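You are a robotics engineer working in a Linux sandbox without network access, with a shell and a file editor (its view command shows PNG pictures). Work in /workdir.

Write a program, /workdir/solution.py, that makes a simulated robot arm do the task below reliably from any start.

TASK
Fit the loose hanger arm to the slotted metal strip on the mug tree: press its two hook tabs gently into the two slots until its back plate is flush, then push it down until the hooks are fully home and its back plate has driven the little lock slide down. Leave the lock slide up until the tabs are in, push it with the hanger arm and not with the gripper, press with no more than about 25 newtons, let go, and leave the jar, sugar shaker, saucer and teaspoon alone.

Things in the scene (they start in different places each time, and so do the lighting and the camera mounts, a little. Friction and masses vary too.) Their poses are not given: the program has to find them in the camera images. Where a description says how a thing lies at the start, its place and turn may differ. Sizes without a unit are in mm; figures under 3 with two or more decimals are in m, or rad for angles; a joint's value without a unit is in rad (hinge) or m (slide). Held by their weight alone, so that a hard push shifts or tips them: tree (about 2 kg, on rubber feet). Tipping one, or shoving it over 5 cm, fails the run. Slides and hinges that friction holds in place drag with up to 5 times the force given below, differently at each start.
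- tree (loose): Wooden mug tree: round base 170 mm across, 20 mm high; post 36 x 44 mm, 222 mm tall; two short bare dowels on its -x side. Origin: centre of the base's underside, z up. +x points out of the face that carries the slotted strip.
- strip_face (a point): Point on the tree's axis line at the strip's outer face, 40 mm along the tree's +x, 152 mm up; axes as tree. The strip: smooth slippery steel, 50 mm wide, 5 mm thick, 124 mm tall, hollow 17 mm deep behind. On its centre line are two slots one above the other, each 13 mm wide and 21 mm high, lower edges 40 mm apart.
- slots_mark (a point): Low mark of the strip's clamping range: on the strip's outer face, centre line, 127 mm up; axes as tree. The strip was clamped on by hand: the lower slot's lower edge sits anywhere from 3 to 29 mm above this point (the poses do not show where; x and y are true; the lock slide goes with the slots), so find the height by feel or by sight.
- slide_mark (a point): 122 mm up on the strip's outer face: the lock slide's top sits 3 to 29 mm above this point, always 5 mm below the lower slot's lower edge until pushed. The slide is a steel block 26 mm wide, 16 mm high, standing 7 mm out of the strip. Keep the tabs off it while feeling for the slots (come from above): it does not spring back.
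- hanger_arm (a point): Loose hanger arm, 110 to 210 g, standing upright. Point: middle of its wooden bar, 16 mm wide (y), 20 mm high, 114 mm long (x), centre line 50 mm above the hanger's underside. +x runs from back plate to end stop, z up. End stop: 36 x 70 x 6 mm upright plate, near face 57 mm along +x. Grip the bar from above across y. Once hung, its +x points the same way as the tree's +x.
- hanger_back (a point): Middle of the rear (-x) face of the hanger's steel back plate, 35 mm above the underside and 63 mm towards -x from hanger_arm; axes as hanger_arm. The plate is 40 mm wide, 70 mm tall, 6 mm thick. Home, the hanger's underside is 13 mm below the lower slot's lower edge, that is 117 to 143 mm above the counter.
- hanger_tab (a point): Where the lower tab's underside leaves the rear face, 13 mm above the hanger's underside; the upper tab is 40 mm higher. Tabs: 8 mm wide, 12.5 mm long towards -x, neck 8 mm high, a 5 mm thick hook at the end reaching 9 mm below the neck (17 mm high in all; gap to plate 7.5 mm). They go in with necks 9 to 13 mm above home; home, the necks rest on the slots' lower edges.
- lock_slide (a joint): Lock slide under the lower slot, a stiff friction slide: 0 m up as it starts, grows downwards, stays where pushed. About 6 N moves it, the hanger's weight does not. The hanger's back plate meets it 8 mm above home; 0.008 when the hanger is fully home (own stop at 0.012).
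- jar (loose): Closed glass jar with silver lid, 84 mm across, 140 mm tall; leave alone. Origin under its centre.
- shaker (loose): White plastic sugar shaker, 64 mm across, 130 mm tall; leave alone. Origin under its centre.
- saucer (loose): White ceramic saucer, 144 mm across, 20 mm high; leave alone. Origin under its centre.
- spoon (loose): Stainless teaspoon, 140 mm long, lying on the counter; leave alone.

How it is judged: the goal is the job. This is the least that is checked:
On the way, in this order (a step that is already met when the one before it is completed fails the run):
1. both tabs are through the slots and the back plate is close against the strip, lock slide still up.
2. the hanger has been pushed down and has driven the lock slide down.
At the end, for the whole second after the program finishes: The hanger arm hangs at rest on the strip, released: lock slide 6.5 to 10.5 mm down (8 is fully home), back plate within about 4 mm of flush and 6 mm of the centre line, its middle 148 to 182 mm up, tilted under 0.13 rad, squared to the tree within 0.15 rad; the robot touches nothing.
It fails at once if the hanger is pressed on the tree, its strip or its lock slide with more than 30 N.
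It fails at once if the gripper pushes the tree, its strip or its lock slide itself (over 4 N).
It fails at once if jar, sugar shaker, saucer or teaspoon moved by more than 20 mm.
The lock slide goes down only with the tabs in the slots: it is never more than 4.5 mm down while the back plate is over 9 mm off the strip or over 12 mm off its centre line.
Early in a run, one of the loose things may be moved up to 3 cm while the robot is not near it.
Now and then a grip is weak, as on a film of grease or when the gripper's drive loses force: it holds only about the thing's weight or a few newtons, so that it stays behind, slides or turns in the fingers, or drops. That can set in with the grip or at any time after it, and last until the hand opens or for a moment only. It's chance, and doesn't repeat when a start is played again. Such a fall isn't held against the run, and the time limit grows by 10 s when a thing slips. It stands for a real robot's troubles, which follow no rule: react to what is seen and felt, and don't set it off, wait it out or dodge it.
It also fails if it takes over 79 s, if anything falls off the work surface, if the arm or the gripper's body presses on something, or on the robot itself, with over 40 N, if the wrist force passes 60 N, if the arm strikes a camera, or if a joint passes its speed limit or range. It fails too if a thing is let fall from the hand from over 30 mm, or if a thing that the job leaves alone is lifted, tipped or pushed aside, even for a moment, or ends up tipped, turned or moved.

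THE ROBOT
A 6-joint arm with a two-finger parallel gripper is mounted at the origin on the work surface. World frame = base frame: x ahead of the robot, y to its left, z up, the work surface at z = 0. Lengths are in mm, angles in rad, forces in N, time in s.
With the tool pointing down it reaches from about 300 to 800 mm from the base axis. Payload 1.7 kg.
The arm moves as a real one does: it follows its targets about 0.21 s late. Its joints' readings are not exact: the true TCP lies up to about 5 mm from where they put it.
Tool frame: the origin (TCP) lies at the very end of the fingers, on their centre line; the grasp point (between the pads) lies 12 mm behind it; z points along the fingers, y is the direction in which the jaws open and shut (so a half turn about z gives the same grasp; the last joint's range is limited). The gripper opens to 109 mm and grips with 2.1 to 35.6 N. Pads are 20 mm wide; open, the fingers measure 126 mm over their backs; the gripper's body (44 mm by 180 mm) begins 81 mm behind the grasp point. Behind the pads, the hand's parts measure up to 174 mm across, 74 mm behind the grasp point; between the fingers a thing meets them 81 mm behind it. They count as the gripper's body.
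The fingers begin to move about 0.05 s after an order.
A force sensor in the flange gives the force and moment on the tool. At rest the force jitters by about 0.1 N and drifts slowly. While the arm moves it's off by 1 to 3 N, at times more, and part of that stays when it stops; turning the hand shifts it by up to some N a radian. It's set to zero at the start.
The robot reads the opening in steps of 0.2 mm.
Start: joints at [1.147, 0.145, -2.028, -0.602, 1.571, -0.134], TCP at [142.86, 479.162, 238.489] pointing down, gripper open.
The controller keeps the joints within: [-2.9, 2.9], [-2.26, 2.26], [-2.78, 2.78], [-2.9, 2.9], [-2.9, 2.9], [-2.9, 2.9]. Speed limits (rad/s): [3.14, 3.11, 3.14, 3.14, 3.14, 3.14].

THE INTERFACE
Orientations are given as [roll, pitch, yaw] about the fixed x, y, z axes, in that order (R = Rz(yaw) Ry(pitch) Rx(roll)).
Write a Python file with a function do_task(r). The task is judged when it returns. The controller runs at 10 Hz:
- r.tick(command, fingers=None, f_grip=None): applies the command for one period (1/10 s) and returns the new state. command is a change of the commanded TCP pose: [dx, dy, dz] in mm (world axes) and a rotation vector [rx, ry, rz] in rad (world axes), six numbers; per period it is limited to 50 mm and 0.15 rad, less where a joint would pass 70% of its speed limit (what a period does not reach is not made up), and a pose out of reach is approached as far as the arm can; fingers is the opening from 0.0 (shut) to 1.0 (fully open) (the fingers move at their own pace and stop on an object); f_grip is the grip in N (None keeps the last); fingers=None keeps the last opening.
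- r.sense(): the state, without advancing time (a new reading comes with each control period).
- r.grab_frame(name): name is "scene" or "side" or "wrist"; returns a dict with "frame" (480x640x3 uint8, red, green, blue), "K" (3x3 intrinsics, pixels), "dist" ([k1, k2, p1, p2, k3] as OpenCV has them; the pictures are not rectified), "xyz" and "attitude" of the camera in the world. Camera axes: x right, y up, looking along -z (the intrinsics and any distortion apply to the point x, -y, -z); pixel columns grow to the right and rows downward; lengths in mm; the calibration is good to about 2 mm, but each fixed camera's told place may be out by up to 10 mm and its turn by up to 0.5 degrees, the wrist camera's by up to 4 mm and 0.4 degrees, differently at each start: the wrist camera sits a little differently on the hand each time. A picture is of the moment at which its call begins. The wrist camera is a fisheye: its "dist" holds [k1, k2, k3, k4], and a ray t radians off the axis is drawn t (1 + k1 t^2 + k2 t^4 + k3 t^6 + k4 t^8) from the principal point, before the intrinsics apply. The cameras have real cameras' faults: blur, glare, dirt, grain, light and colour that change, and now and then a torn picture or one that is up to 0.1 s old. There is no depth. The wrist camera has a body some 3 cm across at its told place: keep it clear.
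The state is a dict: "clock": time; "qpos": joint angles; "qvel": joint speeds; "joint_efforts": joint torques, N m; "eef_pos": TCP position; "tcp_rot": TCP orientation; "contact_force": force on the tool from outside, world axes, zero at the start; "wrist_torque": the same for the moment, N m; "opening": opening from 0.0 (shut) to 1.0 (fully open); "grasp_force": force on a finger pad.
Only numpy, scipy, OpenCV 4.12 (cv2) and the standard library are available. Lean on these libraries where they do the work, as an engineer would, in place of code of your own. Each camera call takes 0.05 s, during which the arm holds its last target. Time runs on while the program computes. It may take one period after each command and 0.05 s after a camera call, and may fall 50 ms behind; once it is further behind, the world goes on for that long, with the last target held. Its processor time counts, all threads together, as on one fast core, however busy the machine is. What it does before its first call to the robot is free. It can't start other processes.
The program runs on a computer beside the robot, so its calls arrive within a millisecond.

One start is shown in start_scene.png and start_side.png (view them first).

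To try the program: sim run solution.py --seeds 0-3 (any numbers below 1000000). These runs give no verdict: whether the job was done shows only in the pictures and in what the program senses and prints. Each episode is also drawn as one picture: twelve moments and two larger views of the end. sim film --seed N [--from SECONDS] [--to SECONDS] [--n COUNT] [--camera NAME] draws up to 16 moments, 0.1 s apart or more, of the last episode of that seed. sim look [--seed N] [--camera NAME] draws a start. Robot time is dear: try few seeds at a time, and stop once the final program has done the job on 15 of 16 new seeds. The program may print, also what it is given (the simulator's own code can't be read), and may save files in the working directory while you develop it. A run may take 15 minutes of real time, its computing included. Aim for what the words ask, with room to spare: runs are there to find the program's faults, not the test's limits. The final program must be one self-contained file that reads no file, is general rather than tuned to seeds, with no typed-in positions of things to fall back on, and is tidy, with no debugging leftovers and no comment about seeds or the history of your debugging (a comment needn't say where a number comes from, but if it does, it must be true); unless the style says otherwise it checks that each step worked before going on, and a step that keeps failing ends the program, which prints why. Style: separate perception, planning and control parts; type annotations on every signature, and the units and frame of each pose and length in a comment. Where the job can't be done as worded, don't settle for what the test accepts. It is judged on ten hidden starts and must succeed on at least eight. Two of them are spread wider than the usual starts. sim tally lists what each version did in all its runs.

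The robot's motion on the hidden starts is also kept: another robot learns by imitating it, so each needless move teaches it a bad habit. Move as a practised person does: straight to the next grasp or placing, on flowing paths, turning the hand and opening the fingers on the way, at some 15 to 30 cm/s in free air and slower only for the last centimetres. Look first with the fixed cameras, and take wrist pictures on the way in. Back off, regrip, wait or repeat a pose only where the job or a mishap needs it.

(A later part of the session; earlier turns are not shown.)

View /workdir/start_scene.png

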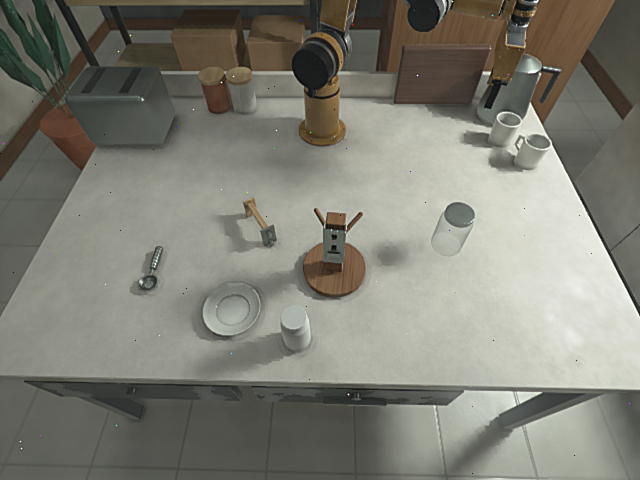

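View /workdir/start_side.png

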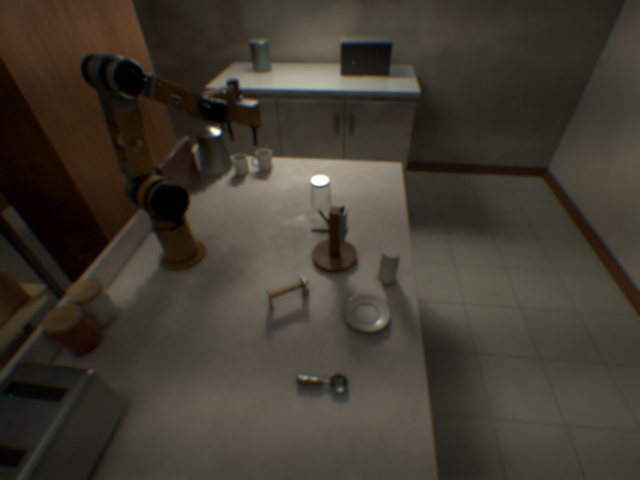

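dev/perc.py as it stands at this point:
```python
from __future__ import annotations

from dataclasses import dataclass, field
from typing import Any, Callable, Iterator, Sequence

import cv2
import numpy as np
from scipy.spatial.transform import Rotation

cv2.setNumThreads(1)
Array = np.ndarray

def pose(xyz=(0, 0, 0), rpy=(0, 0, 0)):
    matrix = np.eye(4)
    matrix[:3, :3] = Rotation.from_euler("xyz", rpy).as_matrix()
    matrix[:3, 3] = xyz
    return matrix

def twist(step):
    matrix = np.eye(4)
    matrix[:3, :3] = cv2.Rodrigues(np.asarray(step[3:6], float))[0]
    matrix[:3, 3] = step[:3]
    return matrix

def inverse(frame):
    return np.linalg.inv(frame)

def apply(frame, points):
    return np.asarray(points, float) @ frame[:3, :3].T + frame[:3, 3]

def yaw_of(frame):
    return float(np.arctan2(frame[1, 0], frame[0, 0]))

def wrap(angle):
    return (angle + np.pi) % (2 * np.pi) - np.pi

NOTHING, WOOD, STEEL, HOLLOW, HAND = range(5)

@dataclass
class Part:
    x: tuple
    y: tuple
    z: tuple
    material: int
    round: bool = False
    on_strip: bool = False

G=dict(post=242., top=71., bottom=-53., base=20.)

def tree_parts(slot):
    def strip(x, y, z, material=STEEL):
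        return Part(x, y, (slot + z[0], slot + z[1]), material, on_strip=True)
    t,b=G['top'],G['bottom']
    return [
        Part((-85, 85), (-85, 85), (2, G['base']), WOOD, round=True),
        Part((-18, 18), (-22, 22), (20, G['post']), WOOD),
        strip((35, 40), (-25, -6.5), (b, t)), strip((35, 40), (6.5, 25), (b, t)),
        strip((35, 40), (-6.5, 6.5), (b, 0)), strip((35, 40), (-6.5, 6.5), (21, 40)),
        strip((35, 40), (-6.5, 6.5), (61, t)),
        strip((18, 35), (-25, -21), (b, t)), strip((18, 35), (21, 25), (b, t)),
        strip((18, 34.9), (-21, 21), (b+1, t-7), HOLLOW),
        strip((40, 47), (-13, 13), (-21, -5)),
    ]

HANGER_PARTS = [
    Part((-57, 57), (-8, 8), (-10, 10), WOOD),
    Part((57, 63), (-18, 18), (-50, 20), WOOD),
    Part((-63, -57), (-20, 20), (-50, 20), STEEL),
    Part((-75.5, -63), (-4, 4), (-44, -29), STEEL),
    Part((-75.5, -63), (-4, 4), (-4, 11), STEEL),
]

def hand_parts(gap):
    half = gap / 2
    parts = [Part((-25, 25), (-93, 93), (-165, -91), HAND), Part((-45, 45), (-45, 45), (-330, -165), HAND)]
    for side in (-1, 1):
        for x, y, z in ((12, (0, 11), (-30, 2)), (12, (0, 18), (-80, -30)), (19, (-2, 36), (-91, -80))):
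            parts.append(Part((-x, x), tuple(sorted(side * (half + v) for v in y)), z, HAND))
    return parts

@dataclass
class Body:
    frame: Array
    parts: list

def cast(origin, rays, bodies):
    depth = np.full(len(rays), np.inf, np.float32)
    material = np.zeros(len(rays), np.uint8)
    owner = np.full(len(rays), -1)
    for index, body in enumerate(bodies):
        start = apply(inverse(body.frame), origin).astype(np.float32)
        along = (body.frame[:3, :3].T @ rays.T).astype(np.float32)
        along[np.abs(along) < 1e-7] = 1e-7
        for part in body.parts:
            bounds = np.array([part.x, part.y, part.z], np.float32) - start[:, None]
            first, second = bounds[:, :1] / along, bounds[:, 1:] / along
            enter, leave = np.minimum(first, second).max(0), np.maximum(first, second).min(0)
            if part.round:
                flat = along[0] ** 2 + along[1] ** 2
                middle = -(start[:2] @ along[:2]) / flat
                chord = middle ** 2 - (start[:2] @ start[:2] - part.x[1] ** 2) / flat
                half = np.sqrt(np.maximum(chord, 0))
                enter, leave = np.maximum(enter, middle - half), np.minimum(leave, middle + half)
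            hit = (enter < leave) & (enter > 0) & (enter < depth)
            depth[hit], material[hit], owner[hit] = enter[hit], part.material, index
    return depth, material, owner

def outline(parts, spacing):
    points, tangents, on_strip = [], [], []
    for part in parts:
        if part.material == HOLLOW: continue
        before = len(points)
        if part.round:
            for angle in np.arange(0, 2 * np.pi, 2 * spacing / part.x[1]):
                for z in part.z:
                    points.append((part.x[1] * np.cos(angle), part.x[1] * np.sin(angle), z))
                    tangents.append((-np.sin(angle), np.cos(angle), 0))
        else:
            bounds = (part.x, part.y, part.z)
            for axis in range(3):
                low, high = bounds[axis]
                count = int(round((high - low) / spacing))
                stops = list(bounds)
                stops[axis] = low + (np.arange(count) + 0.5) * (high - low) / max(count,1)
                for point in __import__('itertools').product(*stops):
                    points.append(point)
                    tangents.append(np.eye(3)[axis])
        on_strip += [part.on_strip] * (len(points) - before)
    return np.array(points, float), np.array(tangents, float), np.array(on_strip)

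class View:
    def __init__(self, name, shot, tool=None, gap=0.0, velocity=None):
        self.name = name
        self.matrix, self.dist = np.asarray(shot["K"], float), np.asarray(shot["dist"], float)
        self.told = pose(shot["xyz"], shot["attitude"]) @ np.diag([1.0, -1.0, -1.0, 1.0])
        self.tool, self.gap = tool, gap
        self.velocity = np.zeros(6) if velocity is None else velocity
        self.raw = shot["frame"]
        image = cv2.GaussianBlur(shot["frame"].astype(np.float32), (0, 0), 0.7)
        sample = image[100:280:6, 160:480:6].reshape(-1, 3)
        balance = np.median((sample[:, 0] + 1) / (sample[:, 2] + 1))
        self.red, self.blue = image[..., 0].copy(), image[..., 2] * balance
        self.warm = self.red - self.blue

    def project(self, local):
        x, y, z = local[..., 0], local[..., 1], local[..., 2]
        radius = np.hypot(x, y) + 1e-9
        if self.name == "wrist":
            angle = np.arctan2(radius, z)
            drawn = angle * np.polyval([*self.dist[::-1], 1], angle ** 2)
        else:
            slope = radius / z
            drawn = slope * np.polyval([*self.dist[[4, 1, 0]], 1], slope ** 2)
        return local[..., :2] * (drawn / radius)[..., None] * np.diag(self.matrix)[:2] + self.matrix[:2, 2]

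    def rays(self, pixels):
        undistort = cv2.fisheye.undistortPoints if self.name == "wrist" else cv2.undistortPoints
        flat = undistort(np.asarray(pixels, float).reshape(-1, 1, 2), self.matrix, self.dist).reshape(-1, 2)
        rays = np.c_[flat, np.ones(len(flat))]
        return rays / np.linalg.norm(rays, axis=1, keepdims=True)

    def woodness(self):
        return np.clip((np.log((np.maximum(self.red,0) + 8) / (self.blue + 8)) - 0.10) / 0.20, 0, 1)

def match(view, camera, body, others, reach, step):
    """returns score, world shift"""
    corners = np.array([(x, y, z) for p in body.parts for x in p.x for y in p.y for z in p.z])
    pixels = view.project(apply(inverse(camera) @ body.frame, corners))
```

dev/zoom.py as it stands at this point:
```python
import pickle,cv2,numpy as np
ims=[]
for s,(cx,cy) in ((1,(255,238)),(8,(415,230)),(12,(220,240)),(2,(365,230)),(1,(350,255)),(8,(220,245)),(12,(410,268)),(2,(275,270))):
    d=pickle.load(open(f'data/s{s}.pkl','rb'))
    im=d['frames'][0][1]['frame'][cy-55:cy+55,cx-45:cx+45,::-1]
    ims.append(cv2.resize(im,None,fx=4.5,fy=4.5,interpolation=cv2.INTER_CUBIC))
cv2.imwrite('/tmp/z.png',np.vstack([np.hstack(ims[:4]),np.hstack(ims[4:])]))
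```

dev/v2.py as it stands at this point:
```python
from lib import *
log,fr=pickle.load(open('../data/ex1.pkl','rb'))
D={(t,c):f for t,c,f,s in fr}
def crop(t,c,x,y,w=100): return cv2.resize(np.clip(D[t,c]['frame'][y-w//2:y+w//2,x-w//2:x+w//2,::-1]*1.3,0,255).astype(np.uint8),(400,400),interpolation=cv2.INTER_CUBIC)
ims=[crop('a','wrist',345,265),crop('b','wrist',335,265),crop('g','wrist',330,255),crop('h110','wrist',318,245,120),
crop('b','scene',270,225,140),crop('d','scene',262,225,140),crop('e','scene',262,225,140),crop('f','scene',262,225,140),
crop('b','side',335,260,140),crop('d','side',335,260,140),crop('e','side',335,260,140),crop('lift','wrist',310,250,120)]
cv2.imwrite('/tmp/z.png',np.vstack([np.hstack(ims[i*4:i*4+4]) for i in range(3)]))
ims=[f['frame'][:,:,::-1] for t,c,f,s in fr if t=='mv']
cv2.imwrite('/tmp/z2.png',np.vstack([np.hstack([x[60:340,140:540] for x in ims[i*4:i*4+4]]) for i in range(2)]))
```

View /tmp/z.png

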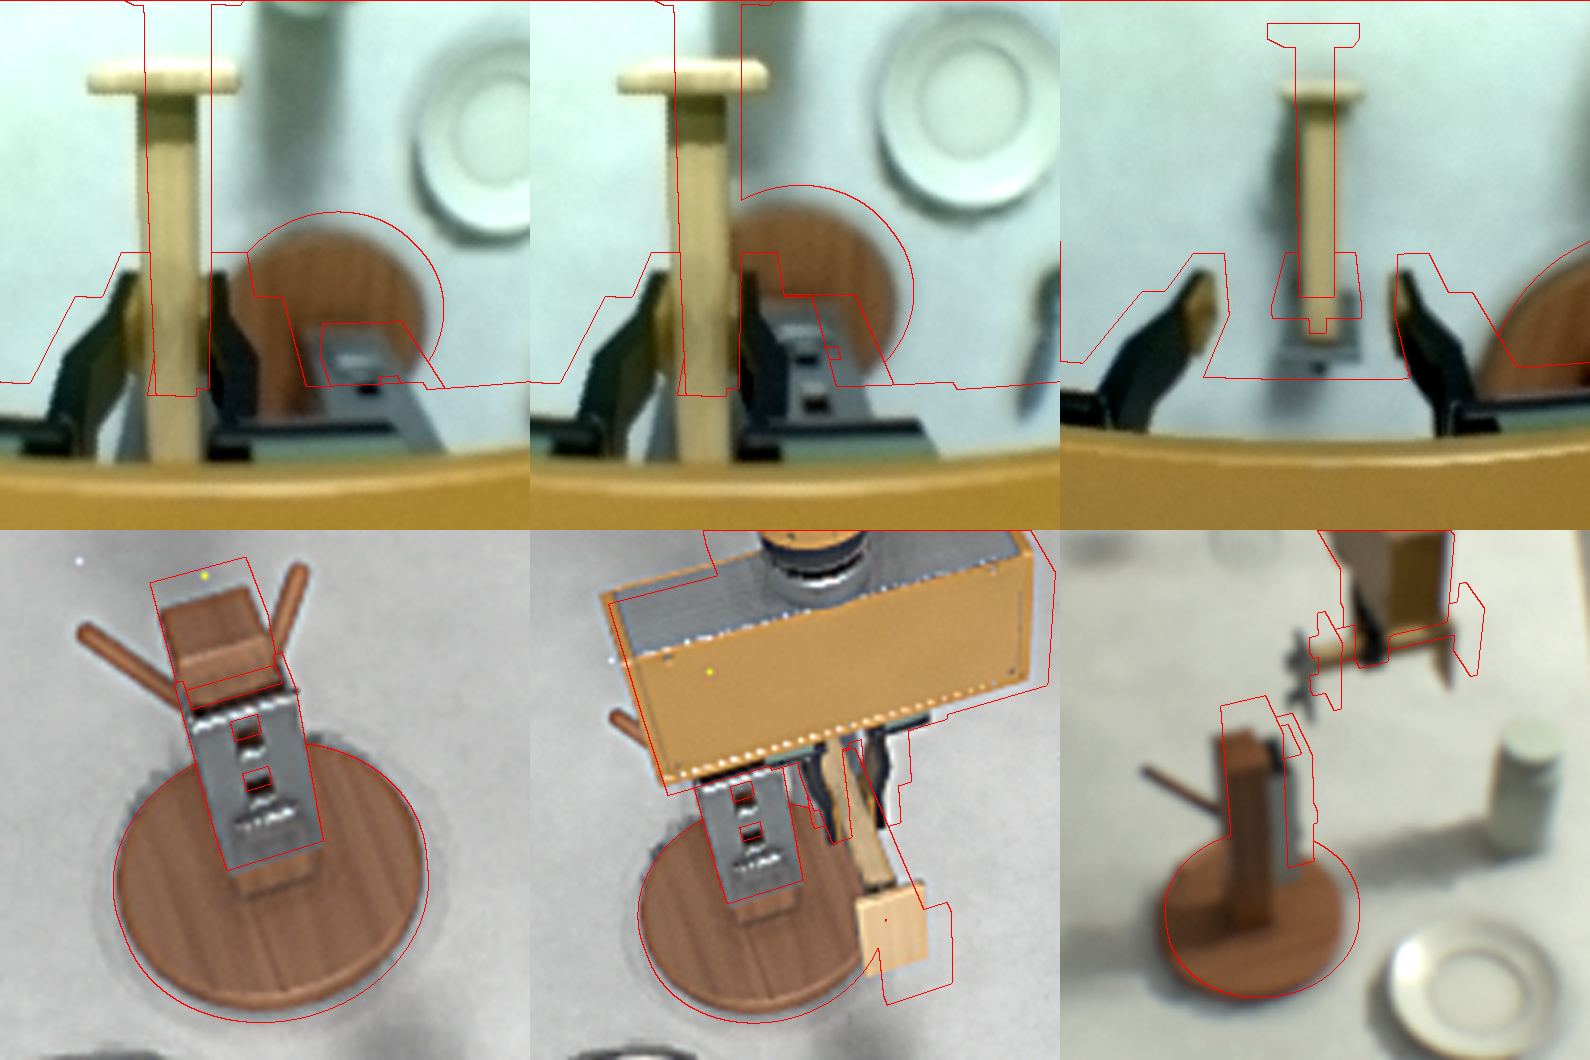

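```bash
cd /workdir/dev; python3 - <<'E'
s=open('perc.py').read()
s=s[:s.index('def match(')].replace("post=242.","post=222.")
s=s.replace('''Part((-25, 25), (-93, 93), (-165, -91), HAND)''','''Part((-22, 22), (-92, 92), (-165, -93), HAND)''').replace("((12, (0, 11), (-30, 2)), (12, (0, 18), (-80, -30)), (19, (-2, 36), (-91, -80)))","((10, (0, 9), (-30, 1)), (9, (0, 15), (-86, -30)), (17, (0, 36), (-93, -86)))")
s+='''
def labels(view, camera, bodies, corner, size, step):
    grid = np.mgrid[:size[1], :size[0]][::-1].reshape(2, -1).T * step + corner + (step - 1) / 2
    _, material, owner = cast(camera[:3, 3], view.rays(grid) @ camera[:3, :3].T, bodies)
    return material.reshape(size[1], size[0]), owner.reshape(size[1], size[0])

def on_plane(view, camera, pixel, height):
    ray = camera[:3, :3] @ view.rays(pixel)[0]
    return camera[:3, 3] + ray * (height - camera[2, 3]) / ray[2]

def silhouette(view, camera, body, corner, size, step):
    """painter"""
    pass

def search(view, camera, candidates, parts, others, reach, cells=60):
    to_camera = inverse(camera)
    corners = np.array([(x, y, z) for p in parts for x in p.x for y in p.y for z in p.z])
    pixels = np.concatenate([view.project(apply(to_camera @ frame, corners)) for frame in candidates])
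    step = max(1, int(round(np.ptp(pixels, axis=0).max() / cells)))
    margin = int(reach / step) + 1
    corner = np.floor(pixels.min(0)).astype(int) - 3 * step
    size = (np.ptp(pixels, axis=0) / step).astype(int) + 7
    area = size + 2 * margin
    shift = np.array([[1.0, 0, margin * step - corner[0]], [0, 1.0, margin * step - corner[1]]])
    wood = cv2.warpAffine(view.woodness() - 0.5, shift, tuple(area * step))
    wood = cv2.resize(wood, tuple(area), interpolation=cv2.INTER_AREA)
    if others:
        hidden = labels(view, camera, others, corner - margin * step, area // 2 + 1, 2 * step)[0] != NOTHING
        hidden = cv2.dilate(hidden.astype(np.uint8), np.ones((2, 2))).repeat(2, 0).repeat(2, 1)
        wood[hidden[:area[1], :area[0]] > 0] = 0
    grid = np.mgrid[:size[1], :size[0]][::-1].reshape(2, -1).T * step + corner + (step - 1) / 2
    rays = view.rays(grid) @ camera[:3, :3].T
    results = []
    for frame in candidates:
        material = cast(camera[:3, 3], rays, [Body(frame, parts)])[1].reshape(size[1], size[0])
        inside = (material == WOOD).astype(np.float32)
        around = np.maximum(cv2.dilate(inside, np.ones((5, 5))), material == STEEL) - inside
        template = inside / max(inside.sum(), 1) - around / max(around.sum(), 1)
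        _, score, _, where = cv2.minMaxLoc(cv2.matchTemplate(wood, template.astype(np.float32), cv2.TM_CCORR))
        found = frame.copy()
        pixel = view.project(apply(to_camera, frame[:3, 3])) + (np.array(where) - margin) * step
        found[:3, 3] = on_plane(view, camera, pixel, frame[2, 3])
        results.append((score, found))
    return sorted(results, key=lambda r: -r[0])

def blobs(view, camera):
    area = np.array([(250, -480, 30), (250, 480, 30), (850, 480, 30), (850, -480, 30)])
    mask = np.zeros(view.warm.shape, np.uint8)
    cv2.fillConvexPoly(mask, view.project(apply(inverse(camera), area)).astype(np.int32), 1)
    mask &= view.woodness() > 0.5
    mask = cv2.morphologyEx(mask, cv2.MORPH_OPEN, np.ones((3, 3)))
    count, _, stats, centres = cv2.connectedComponentsWithStats(mask)
    order = [i for i in np.argsort(-stats[:, 4]) if i > 0 and stats[i, 4] > 30]
    return [(centres[i], stats[i, 4]) for i in order]

BLOCKS = {"scene": 0, "side": 7, "wrist": 14, "tree": 21, "hanger": 28}
SIZE = 35

class Tracker:
    def __init__(self, tree, hanger):
        self.frames = {"scene": np.eye(4), "side": np.eye(4), "wrist": np.eye(4), "tree": tree, "hanger": hanger}
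        self.extra = {"scene": 0.0, "side": 0.0, "wrist": 0.0, "tree": 143.0, "hanger": 0.0}
        self.held = False
        fixed = [7, 7, 7, .006, .006, .006, .4]
        sigma = fixed + fixed + [2.5, 2.5, 2.5, .004, .004, .004, .4] + [20, 20, .6, .004, .004, .3, 8] + [20, 20, .6, .004, .004, .3, .2]
        self.cov = np.diag(np.square(sigma))
        self.cov[np.ix_([23, 30], [23, 30])] += 2.5 ** 2

    def camera(self, view):
        return view.told @ self.frames[view.name]

    def body(self, name, tool):
        if name == "tree":
            return Body(self.frames[name], tree_parts(self.extra[name]))
        return Body(tool @ self.frames[name] if self.held else self.frames[name], HANGER_PARTS)

    def samples(self, view, name):
        camera = self.camera(view)
        body = self.body(name, view.tool)
        scene = [body, self.body("hanger" if name == "tree" else "tree", view.tool), Body(view.tool, hand_parts(view.gap))]
        points, tangents, on_strip = outline(body.parts, 5.0)
        to_camera = inverse(camera) @ body.frame
        local = apply(to_camera, points)
        pixels = view.project(local)
        along = view.project(apply(to_camera, points + tangents)) - pixels
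        length = np.linalg.norm(along, axis=1, keepdims=True)
        normals = along[:, ::-1] * (1, -1) / np.maximum(length, 1e-6)
        distance = np.linalg.norm(local, axis=1)
        def probe(index, offsets):
            rays = view.rays(pixels[index, None] + normals[index, None] * np.array(offsets)[:, None]) @ camera[:3, :3].T
            return [a.reshape(len(index), -1) for a in cast(camera[:3, 3], rays, scene)]
        keep = np.flatnonzero((length[:, 0] * distance / view.matrix[0, 0] > 0.3) & (local[:, 2] > 0.3 * distance))
        if not len(keep): return None
        depth, material, owner = probe(keep, (-0.1, 0.1))
        front = depth.argmin(1)
        seen = (np.abs(depth.min(1) - distance[keep]) < 3) & (material[:, 0] != material[:, 1]) & (material.max(1) < HAND)
        keep, material, front = keep[seen], material[seen], front[seen]
        if not len(keep): return None
        wide = probe(keep, (-2.0, 2.0))[1]
        clear = (wide == material).all(1)
        keep, material = keep[clear], material[clear]
        wood = (material == WOOD).any(1)
        hollow = (material == HOLLOW).any(1)
        inner = np.where(wood, WOOD, np.where(hollow, HOLLOW, STEEL))
        normals = normals[keep] * np.where(material[:, 0] == inner, 1, -1)[:, None]
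        use = ~(wood & hollow)
        return points[keep][use], on_strip[keep][use], normals[use], inner[use]

    def fit(self, view, name, reaches=(4, 2.5, 2), dbg=None):
        cam, obj = BLOCKS[view.name], BLOCKS[name]
        rigid = self.held and name == "hanger" and view.name == "wrist"
        moving = view.name == "wrist" and not rigid or (self.held and name == "hanger" and not rigid)
        jitter = np.eye(3) * (0.1 if rigid else 0.3 if view.name == "wrist" else 0.6) ** 2
        if moving:
            drift = 0.03 * view.velocity[:3]
            jitter = jitter + np.outer(drift, drift)
        index = np.r_[cam:cam + 7, obj:obj + 7]
        prior = np.zeros((17, 17))
        prior[:14, :14], prior[14:, 14:] = self.cov[np.ix_(index, index)], jitter
        found = self.samples(view, name)
        if found is None or len(found[0]) < 10: return 0
        points, on_strip, normals, inner = found
        camera, frame = self.camera(view), self.body(name, view.tool).frame
        def drawn(x):
            world = apply(frame @ twist(x[7:13]), points + np.outer(on_strip, (0, 0, x[13]))) + x[14:]
            return view.project(apply(inverse(camera @ twist(x[:6])), world)) + normals * ((self.extra[view.name] + x[6]) * (inner == WOOD))[:, None]
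        x = np.zeros(17)
        base = drawn(x)
        jacobian = np.stack([((drawn(d) - base) * normals).sum(1) for d in np.eye(17) * 1e-4], 1) / 1e-4
        information = np.linalg.inv(prior)
        for reach in reaches:
            pixels = drawn(x)
            offset, weight = edges(view, pixels, normals, inner, reach)
            change = np.zeros(17)
            for _ in range(4):
                residual = offset - jacobian @ change
                w = weight / (1 + (residual / (0.25 * reach)) ** 2) ** 1.5 / 0.6 ** 2
                normal = (jacobian.T * w) @ jacobian
                change = np.linalg.solve(information + normal, jacobian.T @ (w * offset) - information @ x)
            x += change
        good = (weight > 0.3) & (np.abs(residual) < 0.8)
        if dbg is not None: dbg.update(pix=drawn(x), res=residual, normals=normals, weight=weight, inner=inner, points=points, strip=on_strip, x=x)
        if good.mean() < 0.4: return -good.mean()
        gain = self.cov[:, index] @ information[:14, :14]
        posterior = np.linalg.inv(information + normal)[:14, :14]
        self.cov += gain @ (posterior - prior[:14, :14]) @ gain.T
        self.cov = (self.cov + self.cov.T) / 2
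        change = gain @ x[:14]
        for key, start in BLOCKS.items():
            self.frames[key] = self.frames[key] @ twist(change[start:start + 6])
            self.extra[key] += change[start + 6]
        return good.mean()

    def grasp(self, tool):
        f = inverse(tool) @ self.frames["hanger"]
        self.held = True
        self.frames["hanger"] = f

def edges(view, pixels, normals, inner, reach):
    steps = np.arange(-reach - 1, reach + 1.01, 0.5)
    spots = (pixels[:, None] + normals[:, None] * steps[:, None]).astype(np.float32)
    warm, blue = (cv2.remap(c, spots, None, cv2.INTER_LINEAR, borderMode=cv2.BORDER_REPLICATE) for c in (view.warm, view.blue))
    profile = np.where((inner == WOOD)[:, None], -warm, blue)
    slope = profile[:, 2:] - profile[:, :-2]
    steps = steps[1:-1]
    middle = slope[:, 1:-1]
    peaks = (middle >= slope[:, :-2]) & (middle > slope[:, 2:]) & (middle > 0)
    best = (peaks * middle * np.exp(-0.5 * (steps[1:-1] / reach) ** 2)).argmax(1)
    rows = np.arange(len(pixels))
    before, top, after = (slope[rows, best + k] for k in range(3))
    valid = peaks[rows, best]
    offset = steps[best + 1] + 0.25 * (before - after) / np.minimum(before - 2 * top + after, -1e-3)
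    return np.where(valid, offset, 0), valid * top ** 2 / (top ** 2 + 5.0 ** 2)

def first_look(view):
    camera = view.told
    found = blobs(view, camera)
    guess = on_plane(view, camera, found[0][0], 20) * (1, 1, 0)
    r = search(view, camera, [pose(guess, (0, 0, a)) for a in np.arange(-1.2, 1.3, .3)], tree_parts(143), [], 25)
    tree = r[0][1]
    r = search(view, camera, [tree @ pose(rpy=(0, 0, a)) for a in (-.15, 0, .15)], tree_parts(143), [], 5)
    ts, tree = r[0]
    out = []
    for c, a in found[1:5]:
        guess = on_plane(view, camera, c, 50)
        out += search(view, camera, [pose(guess, (0, 0, a)) for a in np.arange(0, 6.28, np.pi / 12)], HANGER_PARTS, [Body(tree, tree_parts(143))], 12)
    out.sort(key=lambda r: -r[0])
    flip = max(s for s, f in out if abs(wrap(yaw_of(f) - yaw_of(out[0][1]))) > 1)
    return ts, tree, out[0][0], out[0][1], flip, len(found)

def overlay(view, dbgs, w=110, size=400, c=None):
    if c is None: c = np.concatenate([d['pix'] for d in dbgs if d]).mean(0).astype(int)
    k = size / w
    im = cv2.warpAffine(view.raw[..., ::-1].copy(), np.array([[k, 0, size/2 - k * c[0]], [0, k, size/2 - k * c[1]]]), (size, size), flags=cv2.INTER_CUBIC)
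    for d in dbgs:
        if not d: continue
        for p, n, r, wt, i in zip(d['pix'], d['normals'], d['res'], d['weight'], d['inner']):
            a = (p - c) * k + size / 2; b = a + n * r * k * 3
            col = (0, 0, 0) if wt < .3 else {1: (0, 255, 0), 2: (255, 0, 0), 3: (0, 0, 255)}[i]
            cv2.line(im, tuple((a * 16).astype(int)), tuple((b * 16).astype(int)), (0, 255, 255), 1, cv2.LINE_AA, 4)
            cv2.circle(im, tuple((a * 16).astype(int)), 20, col, -1, cv2.LINE_AA, 4)
    return im
'''
open('perc.py','w').write(s)
E
cat > t4.py <<'E'
from perc import *
import pickle,time
np.set_printoptions(precision=1,suppress=True,linewidth=200)
ims=[];ims2=[]
for s in range(16):
    d=pickle.load(open(f'../data/s{s}.pkl','rb')); st=d['state']; tool=pose(st['eef_pos'],st['tcp_rot'])
    t0=time.process_time()
    v=View('scene',d['frames'][0][1],tool,109)
    ts,T,hs,H,flip,n=first_look(v); t1=time.process_time()
    tr=Tracker(T,H); a={};b={}
    import copy
    for k in range(2):
        c=tr.cov.copy()
        g=tr.fit(v,'tree',dbg=a); g2=tr.fit(v,'hanger',dbg=b)
        if k==0: tr.cov=c
    t2=time.process_time()
    T,H=tr.frames['tree'],tr.frames['hanger']
    print(s,n,f'{ts:.2f} {hs:.2f} {flip:.2f}',T[:3,3],f'{np.degrees(yaw_of(T)):.1f} h={tr.extra["tree"]:.1f}±{tr.cov[27,27]**.5:.1f} bias {tr.extra["scene"]:.2f}',H[:3,3],f'{np.degrees(yaw_of(H)):.1f} good {g:.2f} {g2:.2f} t {t1-t0:.2f} {t2-t1:.2f} dist {np.linalg.norm((T-H)[:2,3]):.0f}')
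    ims.append(overlay(v,[a])); ims2.append(overlay(v,[b],80))
cv2.imwrite('/tmp/z.png',np.vstack([np.hstack(ims[i*4:i*4+4]) for i in range(3)]))
cv2.imwrite('/tmp/z2.png',np.vstack([np.hstack(ims2[i*4:i*4+4]) for i in range(3)]))
E
export OMP_NUM_THREADS=1; python3 t4.py
```

View /tmp/z.png

```text
0 2 0.88 0.65 0.56 [494.6  69.7  -0.1] -26.1 h=153.9±0.9 bias -0.37 [ 526.2 -201.9   50.1] 83.9 good 0.95 0.86 t 0.04 0.02 dist 273
1 3 0.78 0.83 0.56 [ 544.  -148.7   -1.8] 23.0 h=130.8±0.8 bias -0.36 [561.3  89.2  48.6] 30.7 good 0.96 0.95 t 0.06 0.02 dist 239
2 4 0.85 0.87 0.74 [499.1 103.1  -1.7] -21.8 h=146.1±0.9 bias -0.16 [ 641.3 -116.2   48.4] 105.0 good 0.96 -0.35 t 0.07 0.02 dist 261
3 4 0.81 0.72 0.46 [ 516.  -120.6   -1.4] 3.9 h=133.2±0.8 bias -0.33 [419.9 134.   48.8] 142.1 good 0.93 0.87 t 0.07 0.02 dist 272
4 5 0.86 0.60 0.51 [445.6 248.7  -0.3] -22.0 h=144.1±0.8 bias -0.27 [577.7 -87.4  49.9] 22.1 good 0.90 0.99 t 0.09 0.02 dist 361
5 2 0.87 0.77 0.46 [ 543.2 -215.7   -0.9] -11.0 h=156.6±0.9 bias -0.39 [440.7 242.8  49.4] -160.1 good 0.93 0.82 t 0.03 0.02 dist 470
6 4 0.82 0.70 0.65 [481.  138.1  -0.5] -6.1 h=133.3±0.9 bias -0.40 [ 529.1 -175.4   50.1] 126.6 good 0.91 0.83 t 0.07 0.02 dist 317
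7 2 0.87 0.81 0.58 [ 418.8 -216.4   -0.7] -15.3 h=142.1±0.9 bias -0.39 [571.8  93.   49.3] -32.9 good 0.93 0.94 t 0.04 0.02 dist 345
8 3 0.85 0.74 0.67 [475.7 247.7  -1.2] 14.5 h=143.0±0.8 bias -0.38 [ 531.1 -282.2   49.3] -65.7 good 0.91 0.87 t 0.05 0.02 dist 533
9 2 0.86 0.83 0.60 [ 379.1 -219.5   -0.8] 13.6 h=142.2±0.8 bias -0.30 [610.1  26.   49.3] -31.8 good 0.95 0.94 t 0.03 0.02 dist 337
10 4 0.86 0.64 0.52 [432.5  79.8  -0.9] -19.3 h=154.5±0.9 bias -0.20 [ 500.5 -165.8   49.3] 36.8 good 0.95 0.98 t 0.07 0.02 dist 255
11 4 0.87 0.83 0.45 [559.1 120.4  -1.8] -25.0 h=145.3±1.0 bias -0.29 [ 502.3 -209.7   48.7] -177.1 good 0.96 0.87 t 0.07 0.02 dist 335
12 2 0.87 0.56 0.52 [ 581.9 -281.7   -1.7] -17.2 h=153.7±1.0 bias -0.35 [571.6 226.7  48.6] -125.0 good 0.94 0.88 t 0.04 0.02 dist 509
13 2 0.87 0.67 0.53 [ 461.  -235.7   -0.9] -13.3 h=156.2±0.9 bias -0.42 [569.1 202.   49.4] -5.0 good 0.96 0.98 t 0.03 0.02 dist 451
14 4 0.85 0.72 0.53 [ 591.2 -200.    -1.2] 18.6 h=144.8±0.9 bias -0.41 [618.3 260.8  49. ] 113.2 good 0.94 0.81 t 0.07 0.02 dist 462
15 4 0.84 0.83 0.40 [426.7 102.3  -1.7] -24.9 h=154.8±0.8 bias -0.24 [ 489.  -239.5   48.4] -135.0 good 0.96 -0.38 t 0.07 0.02 dist 347
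```

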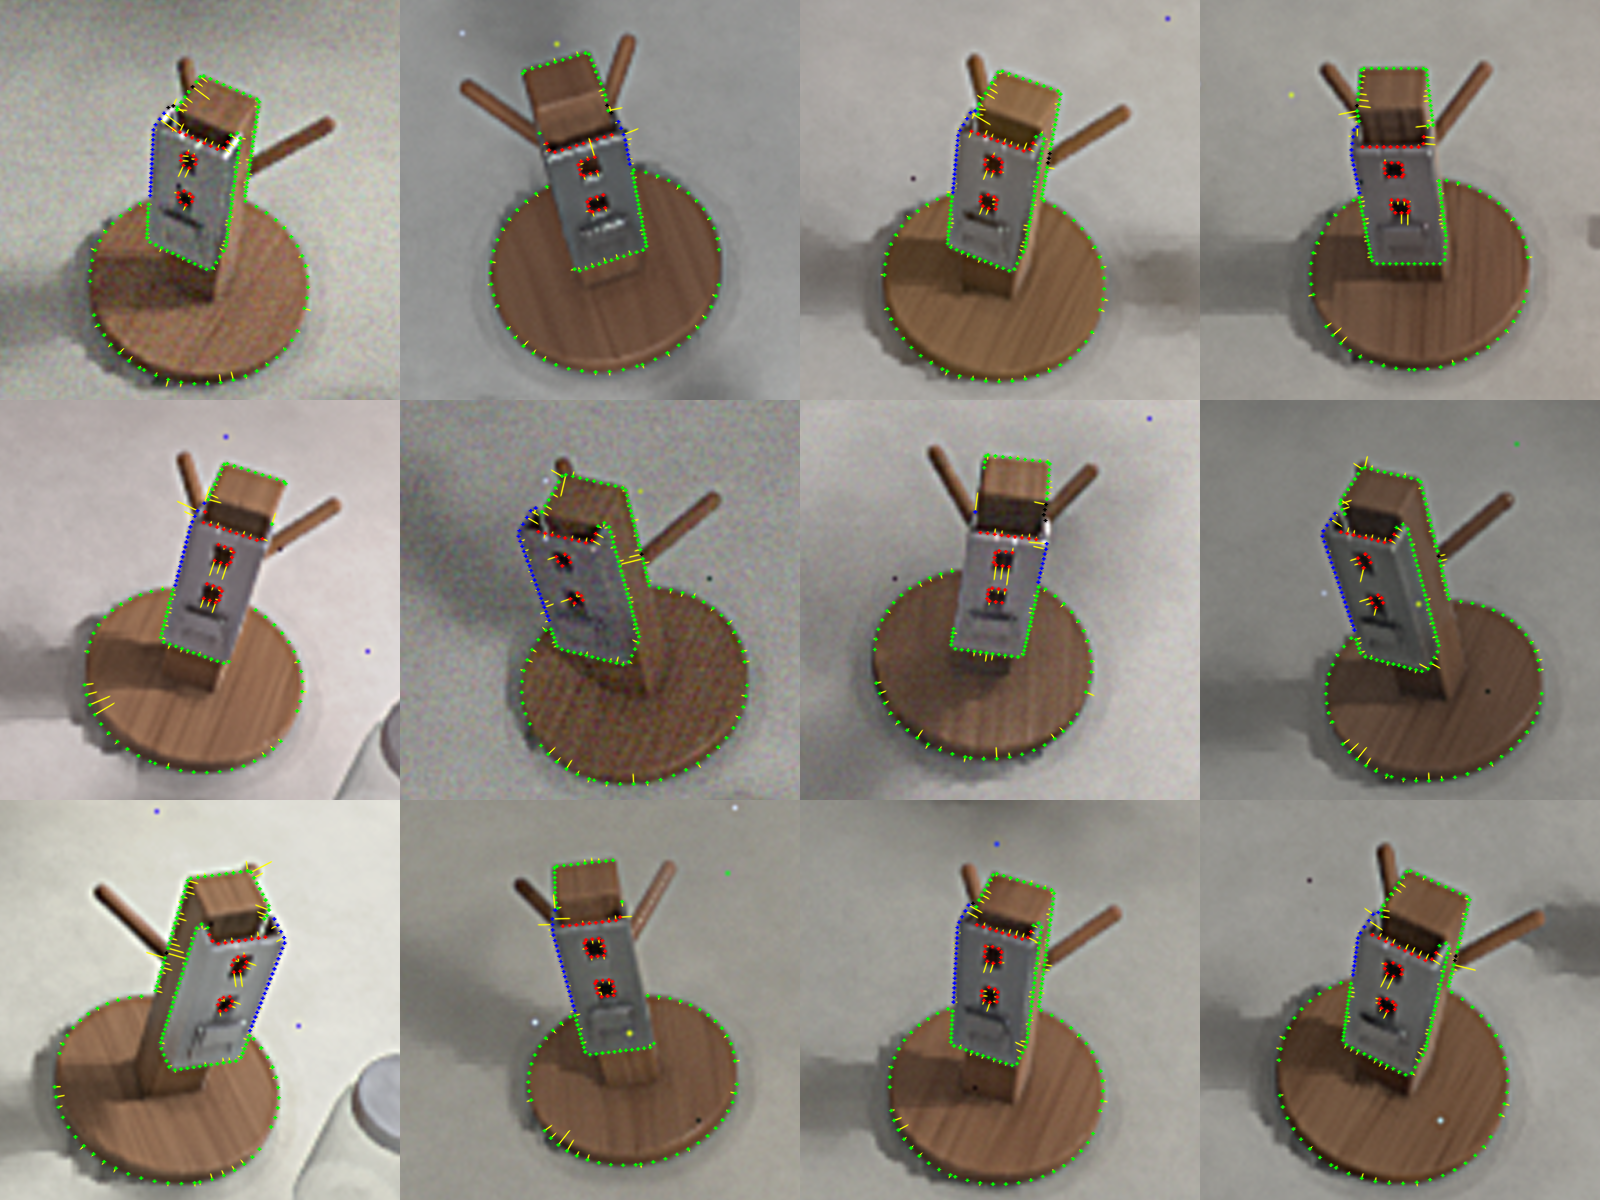

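View /tmp/z2.png

```bash
cd /workdir/dev; cat > t5.py <<'E'
from perc import *
import pickle,collections
acc=collections.defaultdict(list)
for s in range(16):
    d=pickle.load(open(f'../data/s{s}.pkl','rb')); st=d['state']; tool=pose(st['eef_pos'],st['tcp_rot'])
    v=View('scene',d['frames'][0][1],tool,109)
    ts,T,hs,H,flip,n=first_look(v)
    tr=Tracker(T,H); a={}
    c=tr.cov.copy(); tr.fit(v,'tree'); tr.cov=c; h=tr.extra['tree']; tr.fit(v,'tree',dbg=a)
    loc=collections.defaultdict(list)
    for p,r,i,sf in zip(a['points'],a['res'],a['inner'],a['strip']):
        z=round(p[2]-h*sf,1)
        if sf:
            k=f'strip z={z} x={p[0]:.0f}' if z in (0,21,40,61,71,-53) and p[0] in(35,40) else f'strip |y|={abs(p[1])} x={p[0]}' if abs(p[1]) in (6.5,25) and p[0] in (18,35,40) else 'other'
        else: k=f'z={z}' if z in (2,20,222) else 'post'
        loc[k,i].append(r)
    for k in loc: acc[k].append(np.median(loc[k]))
for k in sorted(acc): print(k,len(acc[k]),f'{np.mean(acc[k]):.2f} {np.std(acc[k]):.2f}')
E
python3 t5.py
```

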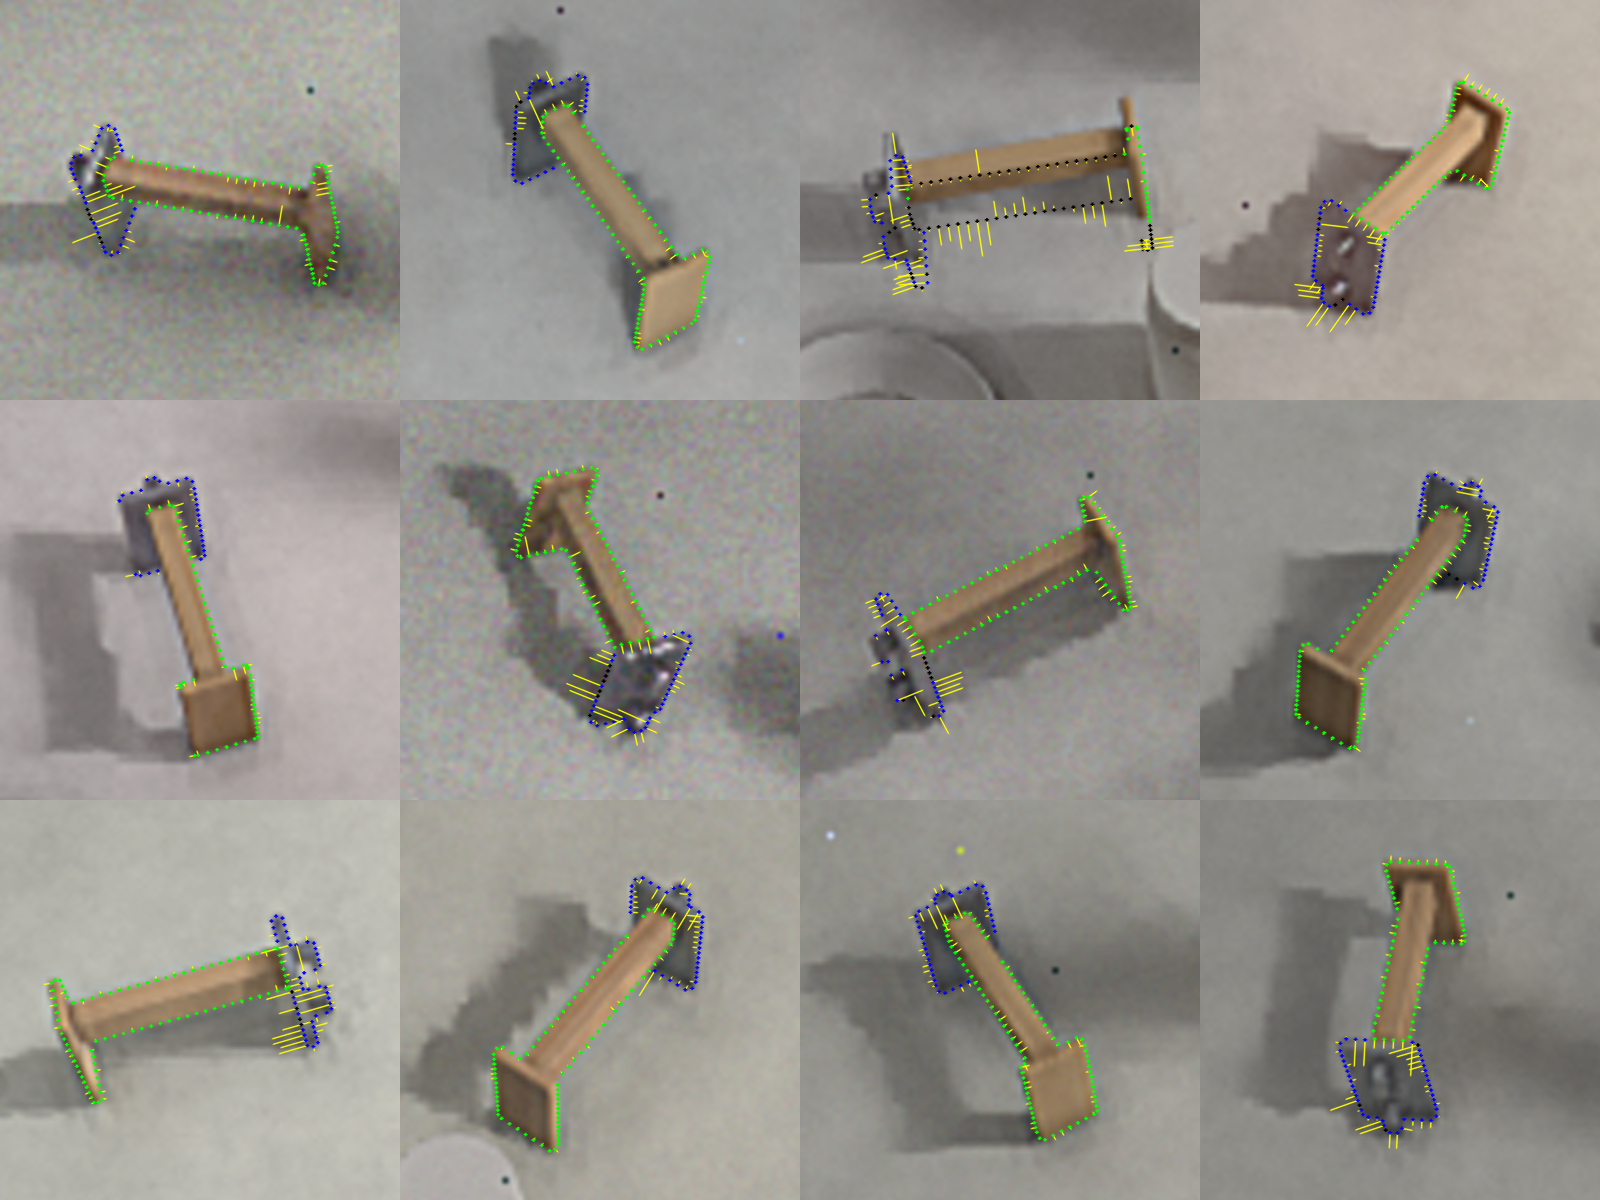

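```text
('other', np.int64(1)) 15 0.04 0.27
('other', np.int64(2)) 16 -0.11 0.71
('other', np.int64(3)) 15 0.56 0.30
('post', np.int64(1)) 16 -0.20 0.32
('strip z=-53.0 x=40', np.int64(1)) 16 -0.05 0.12
('strip z=0.0 x=35', np.int64(3)) 15 0.43 0.31
('strip z=21.0 x=40', np.int64(3)) 15 -0.20 0.11
('strip z=40.0 x=35', np.int64(3)) 15 0.76 0.51
('strip z=61.0 x=40', np.int64(3)) 15 0.03 0.31
('strip z=71.0 x=35', np.int64(3)) 16 -0.25 0.14
('strip |y|=25.0 x=18.0', np.int64(1)) 11 0.05 0.05
('strip |y|=25.0 x=40.0', np.int64(1)) 16 0.10 0.14
('strip |y|=25.0 x=40.0', np.int64(2)) 16 0.03 0.09
('strip |y|=6.5 x=35.0', np.int64(3)) 12 0.17 0.40
('strip |y|=6.5 x=40.0', np.int64(3)) 15 -0.07 0.08
('z=2.0', np.int64(1)) 16 -0.06 0.05
('z=20.0', np.int64(1)) 16 0.01 0.04
('z=222.0', np.int64(1)) 16 -0.02 0.07
```

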